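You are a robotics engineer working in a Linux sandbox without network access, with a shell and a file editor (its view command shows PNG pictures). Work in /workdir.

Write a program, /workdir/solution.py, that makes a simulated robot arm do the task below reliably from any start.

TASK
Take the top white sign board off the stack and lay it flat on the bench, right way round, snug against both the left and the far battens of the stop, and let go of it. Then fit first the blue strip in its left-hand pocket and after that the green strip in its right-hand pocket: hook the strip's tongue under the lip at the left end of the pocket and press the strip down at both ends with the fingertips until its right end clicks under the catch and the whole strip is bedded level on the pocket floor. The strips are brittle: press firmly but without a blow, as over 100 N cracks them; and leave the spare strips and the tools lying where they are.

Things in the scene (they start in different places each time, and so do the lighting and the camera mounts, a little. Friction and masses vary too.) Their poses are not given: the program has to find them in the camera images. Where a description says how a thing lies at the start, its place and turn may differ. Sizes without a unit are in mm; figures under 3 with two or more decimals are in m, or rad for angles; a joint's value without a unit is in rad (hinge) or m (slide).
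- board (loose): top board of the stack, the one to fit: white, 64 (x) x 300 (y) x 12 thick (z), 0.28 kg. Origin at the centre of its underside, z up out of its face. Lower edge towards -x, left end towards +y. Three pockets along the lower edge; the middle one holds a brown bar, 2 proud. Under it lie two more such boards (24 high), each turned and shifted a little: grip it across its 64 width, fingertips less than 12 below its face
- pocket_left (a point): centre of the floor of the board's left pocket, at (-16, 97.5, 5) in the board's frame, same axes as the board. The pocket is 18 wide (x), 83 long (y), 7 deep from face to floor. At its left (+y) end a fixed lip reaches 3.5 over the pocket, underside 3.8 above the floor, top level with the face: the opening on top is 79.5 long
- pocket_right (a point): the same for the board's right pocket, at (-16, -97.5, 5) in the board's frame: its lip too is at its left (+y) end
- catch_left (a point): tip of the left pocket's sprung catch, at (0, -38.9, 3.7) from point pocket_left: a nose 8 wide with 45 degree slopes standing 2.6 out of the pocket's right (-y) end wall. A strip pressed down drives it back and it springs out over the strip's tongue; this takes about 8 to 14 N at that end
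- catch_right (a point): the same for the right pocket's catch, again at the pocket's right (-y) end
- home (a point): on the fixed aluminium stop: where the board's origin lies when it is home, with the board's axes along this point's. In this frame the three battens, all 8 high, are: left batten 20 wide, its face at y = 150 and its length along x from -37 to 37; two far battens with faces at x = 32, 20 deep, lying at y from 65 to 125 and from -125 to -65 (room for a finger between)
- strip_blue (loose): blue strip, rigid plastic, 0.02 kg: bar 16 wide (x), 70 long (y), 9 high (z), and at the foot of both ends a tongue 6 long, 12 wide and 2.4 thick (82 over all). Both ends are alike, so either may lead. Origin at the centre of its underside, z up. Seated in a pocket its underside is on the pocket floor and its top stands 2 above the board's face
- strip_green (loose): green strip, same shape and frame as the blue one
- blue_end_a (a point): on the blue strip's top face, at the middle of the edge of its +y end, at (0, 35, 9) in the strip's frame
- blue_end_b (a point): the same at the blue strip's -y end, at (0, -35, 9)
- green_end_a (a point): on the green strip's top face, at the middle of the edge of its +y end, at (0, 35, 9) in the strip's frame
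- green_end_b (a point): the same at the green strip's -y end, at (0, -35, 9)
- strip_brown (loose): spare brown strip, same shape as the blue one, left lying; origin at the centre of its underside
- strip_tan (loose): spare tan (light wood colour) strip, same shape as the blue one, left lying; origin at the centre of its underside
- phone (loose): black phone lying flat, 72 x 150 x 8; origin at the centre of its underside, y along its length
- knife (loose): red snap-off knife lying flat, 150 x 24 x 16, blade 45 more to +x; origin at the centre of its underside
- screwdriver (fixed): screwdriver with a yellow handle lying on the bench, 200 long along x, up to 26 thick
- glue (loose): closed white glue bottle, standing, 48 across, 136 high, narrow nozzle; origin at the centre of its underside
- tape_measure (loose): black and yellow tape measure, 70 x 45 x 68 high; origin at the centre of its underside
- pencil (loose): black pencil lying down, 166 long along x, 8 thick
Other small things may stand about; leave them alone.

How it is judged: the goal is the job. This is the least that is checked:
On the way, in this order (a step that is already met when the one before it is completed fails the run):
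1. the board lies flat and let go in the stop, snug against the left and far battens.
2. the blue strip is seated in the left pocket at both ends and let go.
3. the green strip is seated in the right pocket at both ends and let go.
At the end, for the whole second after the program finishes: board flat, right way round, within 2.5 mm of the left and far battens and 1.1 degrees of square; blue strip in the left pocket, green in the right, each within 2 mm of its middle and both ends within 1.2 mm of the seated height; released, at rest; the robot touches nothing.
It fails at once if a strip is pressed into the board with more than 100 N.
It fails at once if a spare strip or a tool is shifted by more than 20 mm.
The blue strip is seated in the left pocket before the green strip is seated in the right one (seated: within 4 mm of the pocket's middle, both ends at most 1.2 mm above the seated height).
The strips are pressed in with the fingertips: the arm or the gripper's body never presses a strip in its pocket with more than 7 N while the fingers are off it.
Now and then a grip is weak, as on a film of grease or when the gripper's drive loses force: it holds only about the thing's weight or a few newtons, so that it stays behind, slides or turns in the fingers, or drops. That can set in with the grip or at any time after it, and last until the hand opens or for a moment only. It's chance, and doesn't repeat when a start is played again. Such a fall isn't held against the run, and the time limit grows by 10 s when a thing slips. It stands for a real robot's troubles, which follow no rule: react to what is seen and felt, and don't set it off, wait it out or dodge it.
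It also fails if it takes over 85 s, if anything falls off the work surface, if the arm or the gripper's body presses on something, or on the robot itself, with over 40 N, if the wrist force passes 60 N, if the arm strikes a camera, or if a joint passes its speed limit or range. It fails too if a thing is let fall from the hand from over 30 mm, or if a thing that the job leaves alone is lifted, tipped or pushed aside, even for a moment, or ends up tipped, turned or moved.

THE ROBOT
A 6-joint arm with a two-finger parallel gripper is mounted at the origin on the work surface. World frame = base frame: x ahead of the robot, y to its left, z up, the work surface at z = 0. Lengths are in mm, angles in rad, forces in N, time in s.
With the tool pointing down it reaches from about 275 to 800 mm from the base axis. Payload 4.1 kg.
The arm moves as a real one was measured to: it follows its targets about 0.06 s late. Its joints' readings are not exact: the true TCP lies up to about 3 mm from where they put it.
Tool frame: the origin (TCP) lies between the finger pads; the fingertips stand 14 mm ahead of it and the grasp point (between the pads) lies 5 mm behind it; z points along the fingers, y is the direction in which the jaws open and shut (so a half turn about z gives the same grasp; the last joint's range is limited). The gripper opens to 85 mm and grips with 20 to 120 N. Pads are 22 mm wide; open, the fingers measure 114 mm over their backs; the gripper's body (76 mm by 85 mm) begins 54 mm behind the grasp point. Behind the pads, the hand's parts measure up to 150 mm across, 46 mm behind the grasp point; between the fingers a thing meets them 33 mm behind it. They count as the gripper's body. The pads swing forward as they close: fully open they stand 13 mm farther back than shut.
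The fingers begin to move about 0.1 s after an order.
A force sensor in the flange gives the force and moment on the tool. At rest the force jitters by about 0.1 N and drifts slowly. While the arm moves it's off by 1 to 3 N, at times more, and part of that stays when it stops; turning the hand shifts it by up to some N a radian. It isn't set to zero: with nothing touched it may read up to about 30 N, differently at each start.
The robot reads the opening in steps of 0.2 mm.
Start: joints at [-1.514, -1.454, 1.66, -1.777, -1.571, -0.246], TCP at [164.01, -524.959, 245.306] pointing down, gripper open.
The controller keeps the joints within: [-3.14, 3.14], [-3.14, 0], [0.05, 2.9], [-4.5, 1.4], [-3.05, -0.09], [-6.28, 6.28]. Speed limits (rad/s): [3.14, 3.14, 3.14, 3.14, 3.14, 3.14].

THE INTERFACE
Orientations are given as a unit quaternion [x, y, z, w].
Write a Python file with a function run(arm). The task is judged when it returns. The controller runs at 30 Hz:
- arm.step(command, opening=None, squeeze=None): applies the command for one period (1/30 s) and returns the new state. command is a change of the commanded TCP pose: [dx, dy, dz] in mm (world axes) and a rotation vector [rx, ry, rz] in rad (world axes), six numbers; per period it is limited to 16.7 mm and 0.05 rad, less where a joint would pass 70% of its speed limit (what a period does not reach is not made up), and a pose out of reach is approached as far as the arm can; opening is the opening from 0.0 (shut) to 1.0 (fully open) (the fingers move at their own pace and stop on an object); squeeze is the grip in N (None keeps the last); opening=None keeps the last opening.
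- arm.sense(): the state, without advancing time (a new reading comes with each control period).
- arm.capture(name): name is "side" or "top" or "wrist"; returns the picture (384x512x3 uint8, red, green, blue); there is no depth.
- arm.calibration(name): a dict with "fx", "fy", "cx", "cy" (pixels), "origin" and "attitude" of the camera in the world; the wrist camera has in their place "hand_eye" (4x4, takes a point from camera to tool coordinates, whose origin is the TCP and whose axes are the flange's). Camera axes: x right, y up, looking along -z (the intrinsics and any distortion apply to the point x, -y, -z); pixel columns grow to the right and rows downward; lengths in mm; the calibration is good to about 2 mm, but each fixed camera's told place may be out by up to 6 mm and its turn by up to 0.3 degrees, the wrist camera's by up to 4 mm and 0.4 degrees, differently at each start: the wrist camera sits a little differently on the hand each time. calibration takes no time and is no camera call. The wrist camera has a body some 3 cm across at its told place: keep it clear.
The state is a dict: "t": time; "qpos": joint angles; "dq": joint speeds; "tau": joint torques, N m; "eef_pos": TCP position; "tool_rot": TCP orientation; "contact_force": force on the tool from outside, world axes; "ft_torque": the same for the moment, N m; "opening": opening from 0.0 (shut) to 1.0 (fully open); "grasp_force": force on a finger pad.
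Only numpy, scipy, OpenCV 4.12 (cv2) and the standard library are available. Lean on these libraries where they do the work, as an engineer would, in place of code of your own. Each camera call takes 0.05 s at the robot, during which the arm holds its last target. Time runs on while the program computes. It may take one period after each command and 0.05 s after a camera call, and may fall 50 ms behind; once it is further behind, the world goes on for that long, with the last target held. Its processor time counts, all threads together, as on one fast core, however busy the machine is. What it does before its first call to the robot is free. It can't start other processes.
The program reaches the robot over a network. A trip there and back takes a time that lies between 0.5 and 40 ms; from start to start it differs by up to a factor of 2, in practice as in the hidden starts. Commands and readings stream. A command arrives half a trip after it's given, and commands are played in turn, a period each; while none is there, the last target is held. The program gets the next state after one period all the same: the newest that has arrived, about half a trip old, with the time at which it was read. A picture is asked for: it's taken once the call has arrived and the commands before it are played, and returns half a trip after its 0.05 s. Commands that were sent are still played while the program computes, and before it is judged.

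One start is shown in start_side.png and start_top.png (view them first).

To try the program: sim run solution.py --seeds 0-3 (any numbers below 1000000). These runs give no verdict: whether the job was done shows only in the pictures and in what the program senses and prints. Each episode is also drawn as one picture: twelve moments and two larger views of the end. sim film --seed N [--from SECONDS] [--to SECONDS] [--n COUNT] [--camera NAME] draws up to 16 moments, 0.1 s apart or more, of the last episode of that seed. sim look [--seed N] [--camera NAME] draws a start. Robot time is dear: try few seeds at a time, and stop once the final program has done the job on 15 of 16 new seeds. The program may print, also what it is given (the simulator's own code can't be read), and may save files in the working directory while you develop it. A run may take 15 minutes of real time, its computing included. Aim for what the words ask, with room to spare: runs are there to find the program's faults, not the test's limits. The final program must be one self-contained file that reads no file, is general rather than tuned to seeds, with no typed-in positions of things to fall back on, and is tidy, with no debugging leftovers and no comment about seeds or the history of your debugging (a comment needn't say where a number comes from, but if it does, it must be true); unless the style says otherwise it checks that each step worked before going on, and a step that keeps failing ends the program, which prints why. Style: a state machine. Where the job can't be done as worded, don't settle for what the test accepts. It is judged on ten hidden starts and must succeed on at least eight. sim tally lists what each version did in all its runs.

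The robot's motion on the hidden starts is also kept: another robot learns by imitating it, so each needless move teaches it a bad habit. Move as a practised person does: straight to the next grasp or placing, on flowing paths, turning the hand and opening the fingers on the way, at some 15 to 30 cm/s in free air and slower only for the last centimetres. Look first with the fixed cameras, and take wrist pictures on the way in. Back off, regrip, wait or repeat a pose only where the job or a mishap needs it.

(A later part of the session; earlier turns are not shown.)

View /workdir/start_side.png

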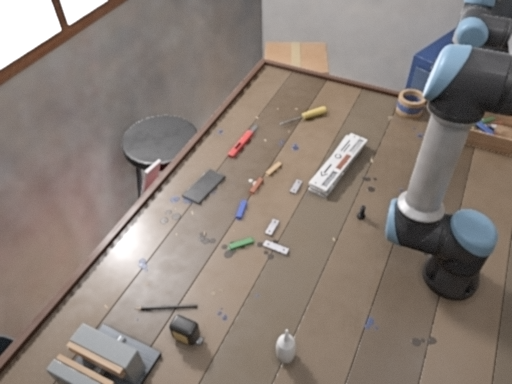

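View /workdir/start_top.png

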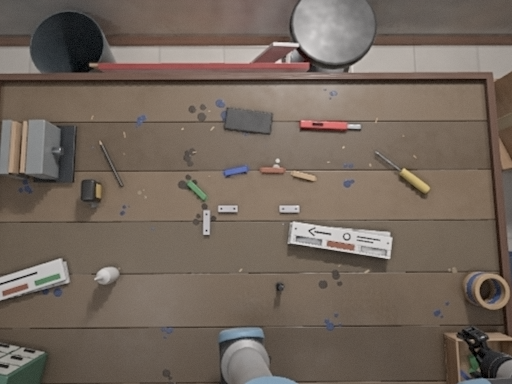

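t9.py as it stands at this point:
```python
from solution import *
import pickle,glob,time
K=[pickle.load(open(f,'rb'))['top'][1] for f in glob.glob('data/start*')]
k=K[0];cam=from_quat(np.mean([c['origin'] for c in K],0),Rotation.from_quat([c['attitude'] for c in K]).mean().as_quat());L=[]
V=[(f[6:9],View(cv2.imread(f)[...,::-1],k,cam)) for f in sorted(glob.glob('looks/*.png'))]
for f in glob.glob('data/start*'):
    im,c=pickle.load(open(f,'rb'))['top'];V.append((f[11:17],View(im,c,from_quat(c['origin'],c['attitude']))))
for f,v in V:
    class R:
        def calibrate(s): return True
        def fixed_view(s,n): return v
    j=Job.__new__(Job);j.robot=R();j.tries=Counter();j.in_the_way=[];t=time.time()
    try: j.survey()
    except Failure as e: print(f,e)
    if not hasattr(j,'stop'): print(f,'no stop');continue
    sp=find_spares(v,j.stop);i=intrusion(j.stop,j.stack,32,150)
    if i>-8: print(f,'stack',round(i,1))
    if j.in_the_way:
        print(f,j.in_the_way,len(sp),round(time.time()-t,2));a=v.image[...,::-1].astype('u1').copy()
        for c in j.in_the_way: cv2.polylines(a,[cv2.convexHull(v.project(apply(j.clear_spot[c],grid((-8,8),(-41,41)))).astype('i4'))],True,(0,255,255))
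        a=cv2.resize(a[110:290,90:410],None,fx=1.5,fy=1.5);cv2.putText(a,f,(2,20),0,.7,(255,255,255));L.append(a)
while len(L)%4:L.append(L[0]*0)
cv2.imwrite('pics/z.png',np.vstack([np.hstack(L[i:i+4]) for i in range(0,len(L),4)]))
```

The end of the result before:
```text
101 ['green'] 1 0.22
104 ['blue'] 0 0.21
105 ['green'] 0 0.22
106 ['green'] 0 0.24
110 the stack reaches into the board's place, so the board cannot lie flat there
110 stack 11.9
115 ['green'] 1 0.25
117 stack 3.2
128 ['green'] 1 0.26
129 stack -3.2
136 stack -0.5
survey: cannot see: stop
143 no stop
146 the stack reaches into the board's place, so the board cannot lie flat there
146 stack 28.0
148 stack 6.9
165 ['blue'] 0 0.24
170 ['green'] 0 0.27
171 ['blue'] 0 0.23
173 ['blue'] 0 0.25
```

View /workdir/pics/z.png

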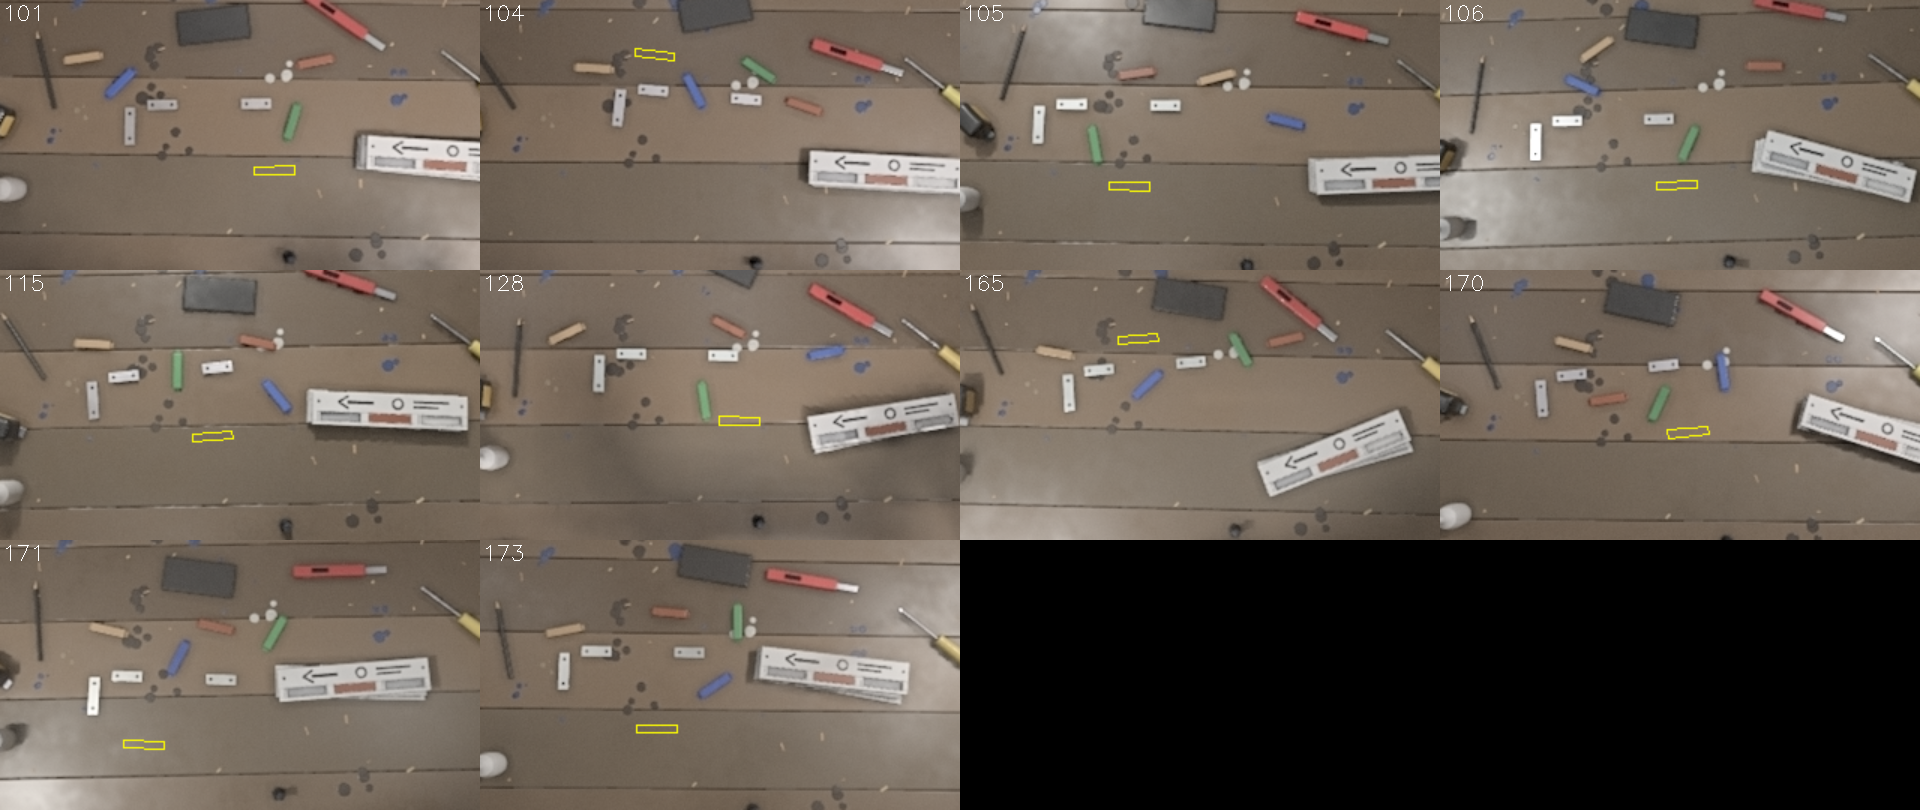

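```bash
cd /workdir; cat > t10.py <<'E'
exec(open('t9.py').read().split('for f,v in V:')[0])
V=dict(V);L=[]
for n in('170','ec585c','106','165'):
    v=V[n];e,p=standing_out(v,find_stop(v));a=e[...,0]-e[...,2];L.append(np.clip(a*5+50,0,255).astype('u1'));print(n,[(round(m,1),T[:2,3].round()) for m,T in bars(a>12,p,78,18)])
v=V['143'];image, points = v.plan(BATTEN_HEIGHT, *WORKSPACE)
w = cv2.morphologyEx(image.min(2), cv2.MORPH_CLOSE, np.ones((5, 5)));w= cv2.morphologyEx(w, cv2.MORPH_TOPHAT, np.ones((17, 17)))
for l in(14,20,27,35,45): print(l,[(round(m,1),T[:2,3].round()) for m,T in bars(w>l,points,68,22)])
L.append(np.clip(w*4,0,255).astype('u1')[200:520]);cv2.imwrite('pics/z.png',cv2.resize(np.hstack(L),None,fx=1.4,fy=1.4))
E
python3 t10.py
```

View /workdir/pics/z.png

```text
170 [(np.float64(0.8), array([559., 123.])), (np.float64(0.9), array([673., 200.]))]
ec585c [(np.float64(0.6), array([592., -49.])), (np.float64(0.5), array([736., 145.]))]
106 [(np.float64(4.3), array([ 693., -184.])), (np.float64(0.6), array([727., 151.]))]
165 [(np.float64(1.3), array([ 685., -198.])), (np.float64(3.0), array([642.,  85.])), (np.float64(1.4), array([655., 277.]))]
14 [(np.float64(2.2), array([ 477., -518.])), (np.float64(2.7), array([ 547., -310.])), (np.float64(2.7), array([ 662., -273.])), (np.float64(0.7), array([ 510., -114.])), (np.float64(2.8), array([ 669., -123.])), (np.float64(0.5), array([498.,  81.])), (np.float64(1.4), array([451., 144.])), (np.float64(2.5), array([642., 254.]))]
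20 [(np.float64(3.3), array([ 662., -273.])), (np.float64(0.6), array([ 510., -114.])), (np.float64(2.9), array([ 669., -123.])), (np.float64(0.7), array([498.,  81.])), (np.float64(1.2), array([452., 144.])), (np.float64(2.4), array([642., 255.]))]
27 [(np.float64(0.5), array([ 509., -113.])), (np.float64(3.2), array([ 669., -123.])), (np.float64(1.0), array([498.,  82.])), (np.float64(1.1), array([451., 144.])), (np.float64(2.6), array([642., 255.])), (np.float64(3.2), array([359., 392.])), (np.float64(4.9), array([333., 586.]))]
35 [(np.float64(0.6), array([ 509., -113.])), (np.float64(3.6), array([ 669., -123.])), (np.float64(1.3), array([498.,  82.])), (np.float64(1.3), array([451., 145.])), (np.float64(3.2), array([643., 254.]))]
45 [(np.float64(1.1), array([ 509., -114.])), (np.float64(3.9), array([ 669., -123.])), (np.float64(1.9), array([497.,  82.])), (np.float64(1.5), array([452., 145.]))]
```

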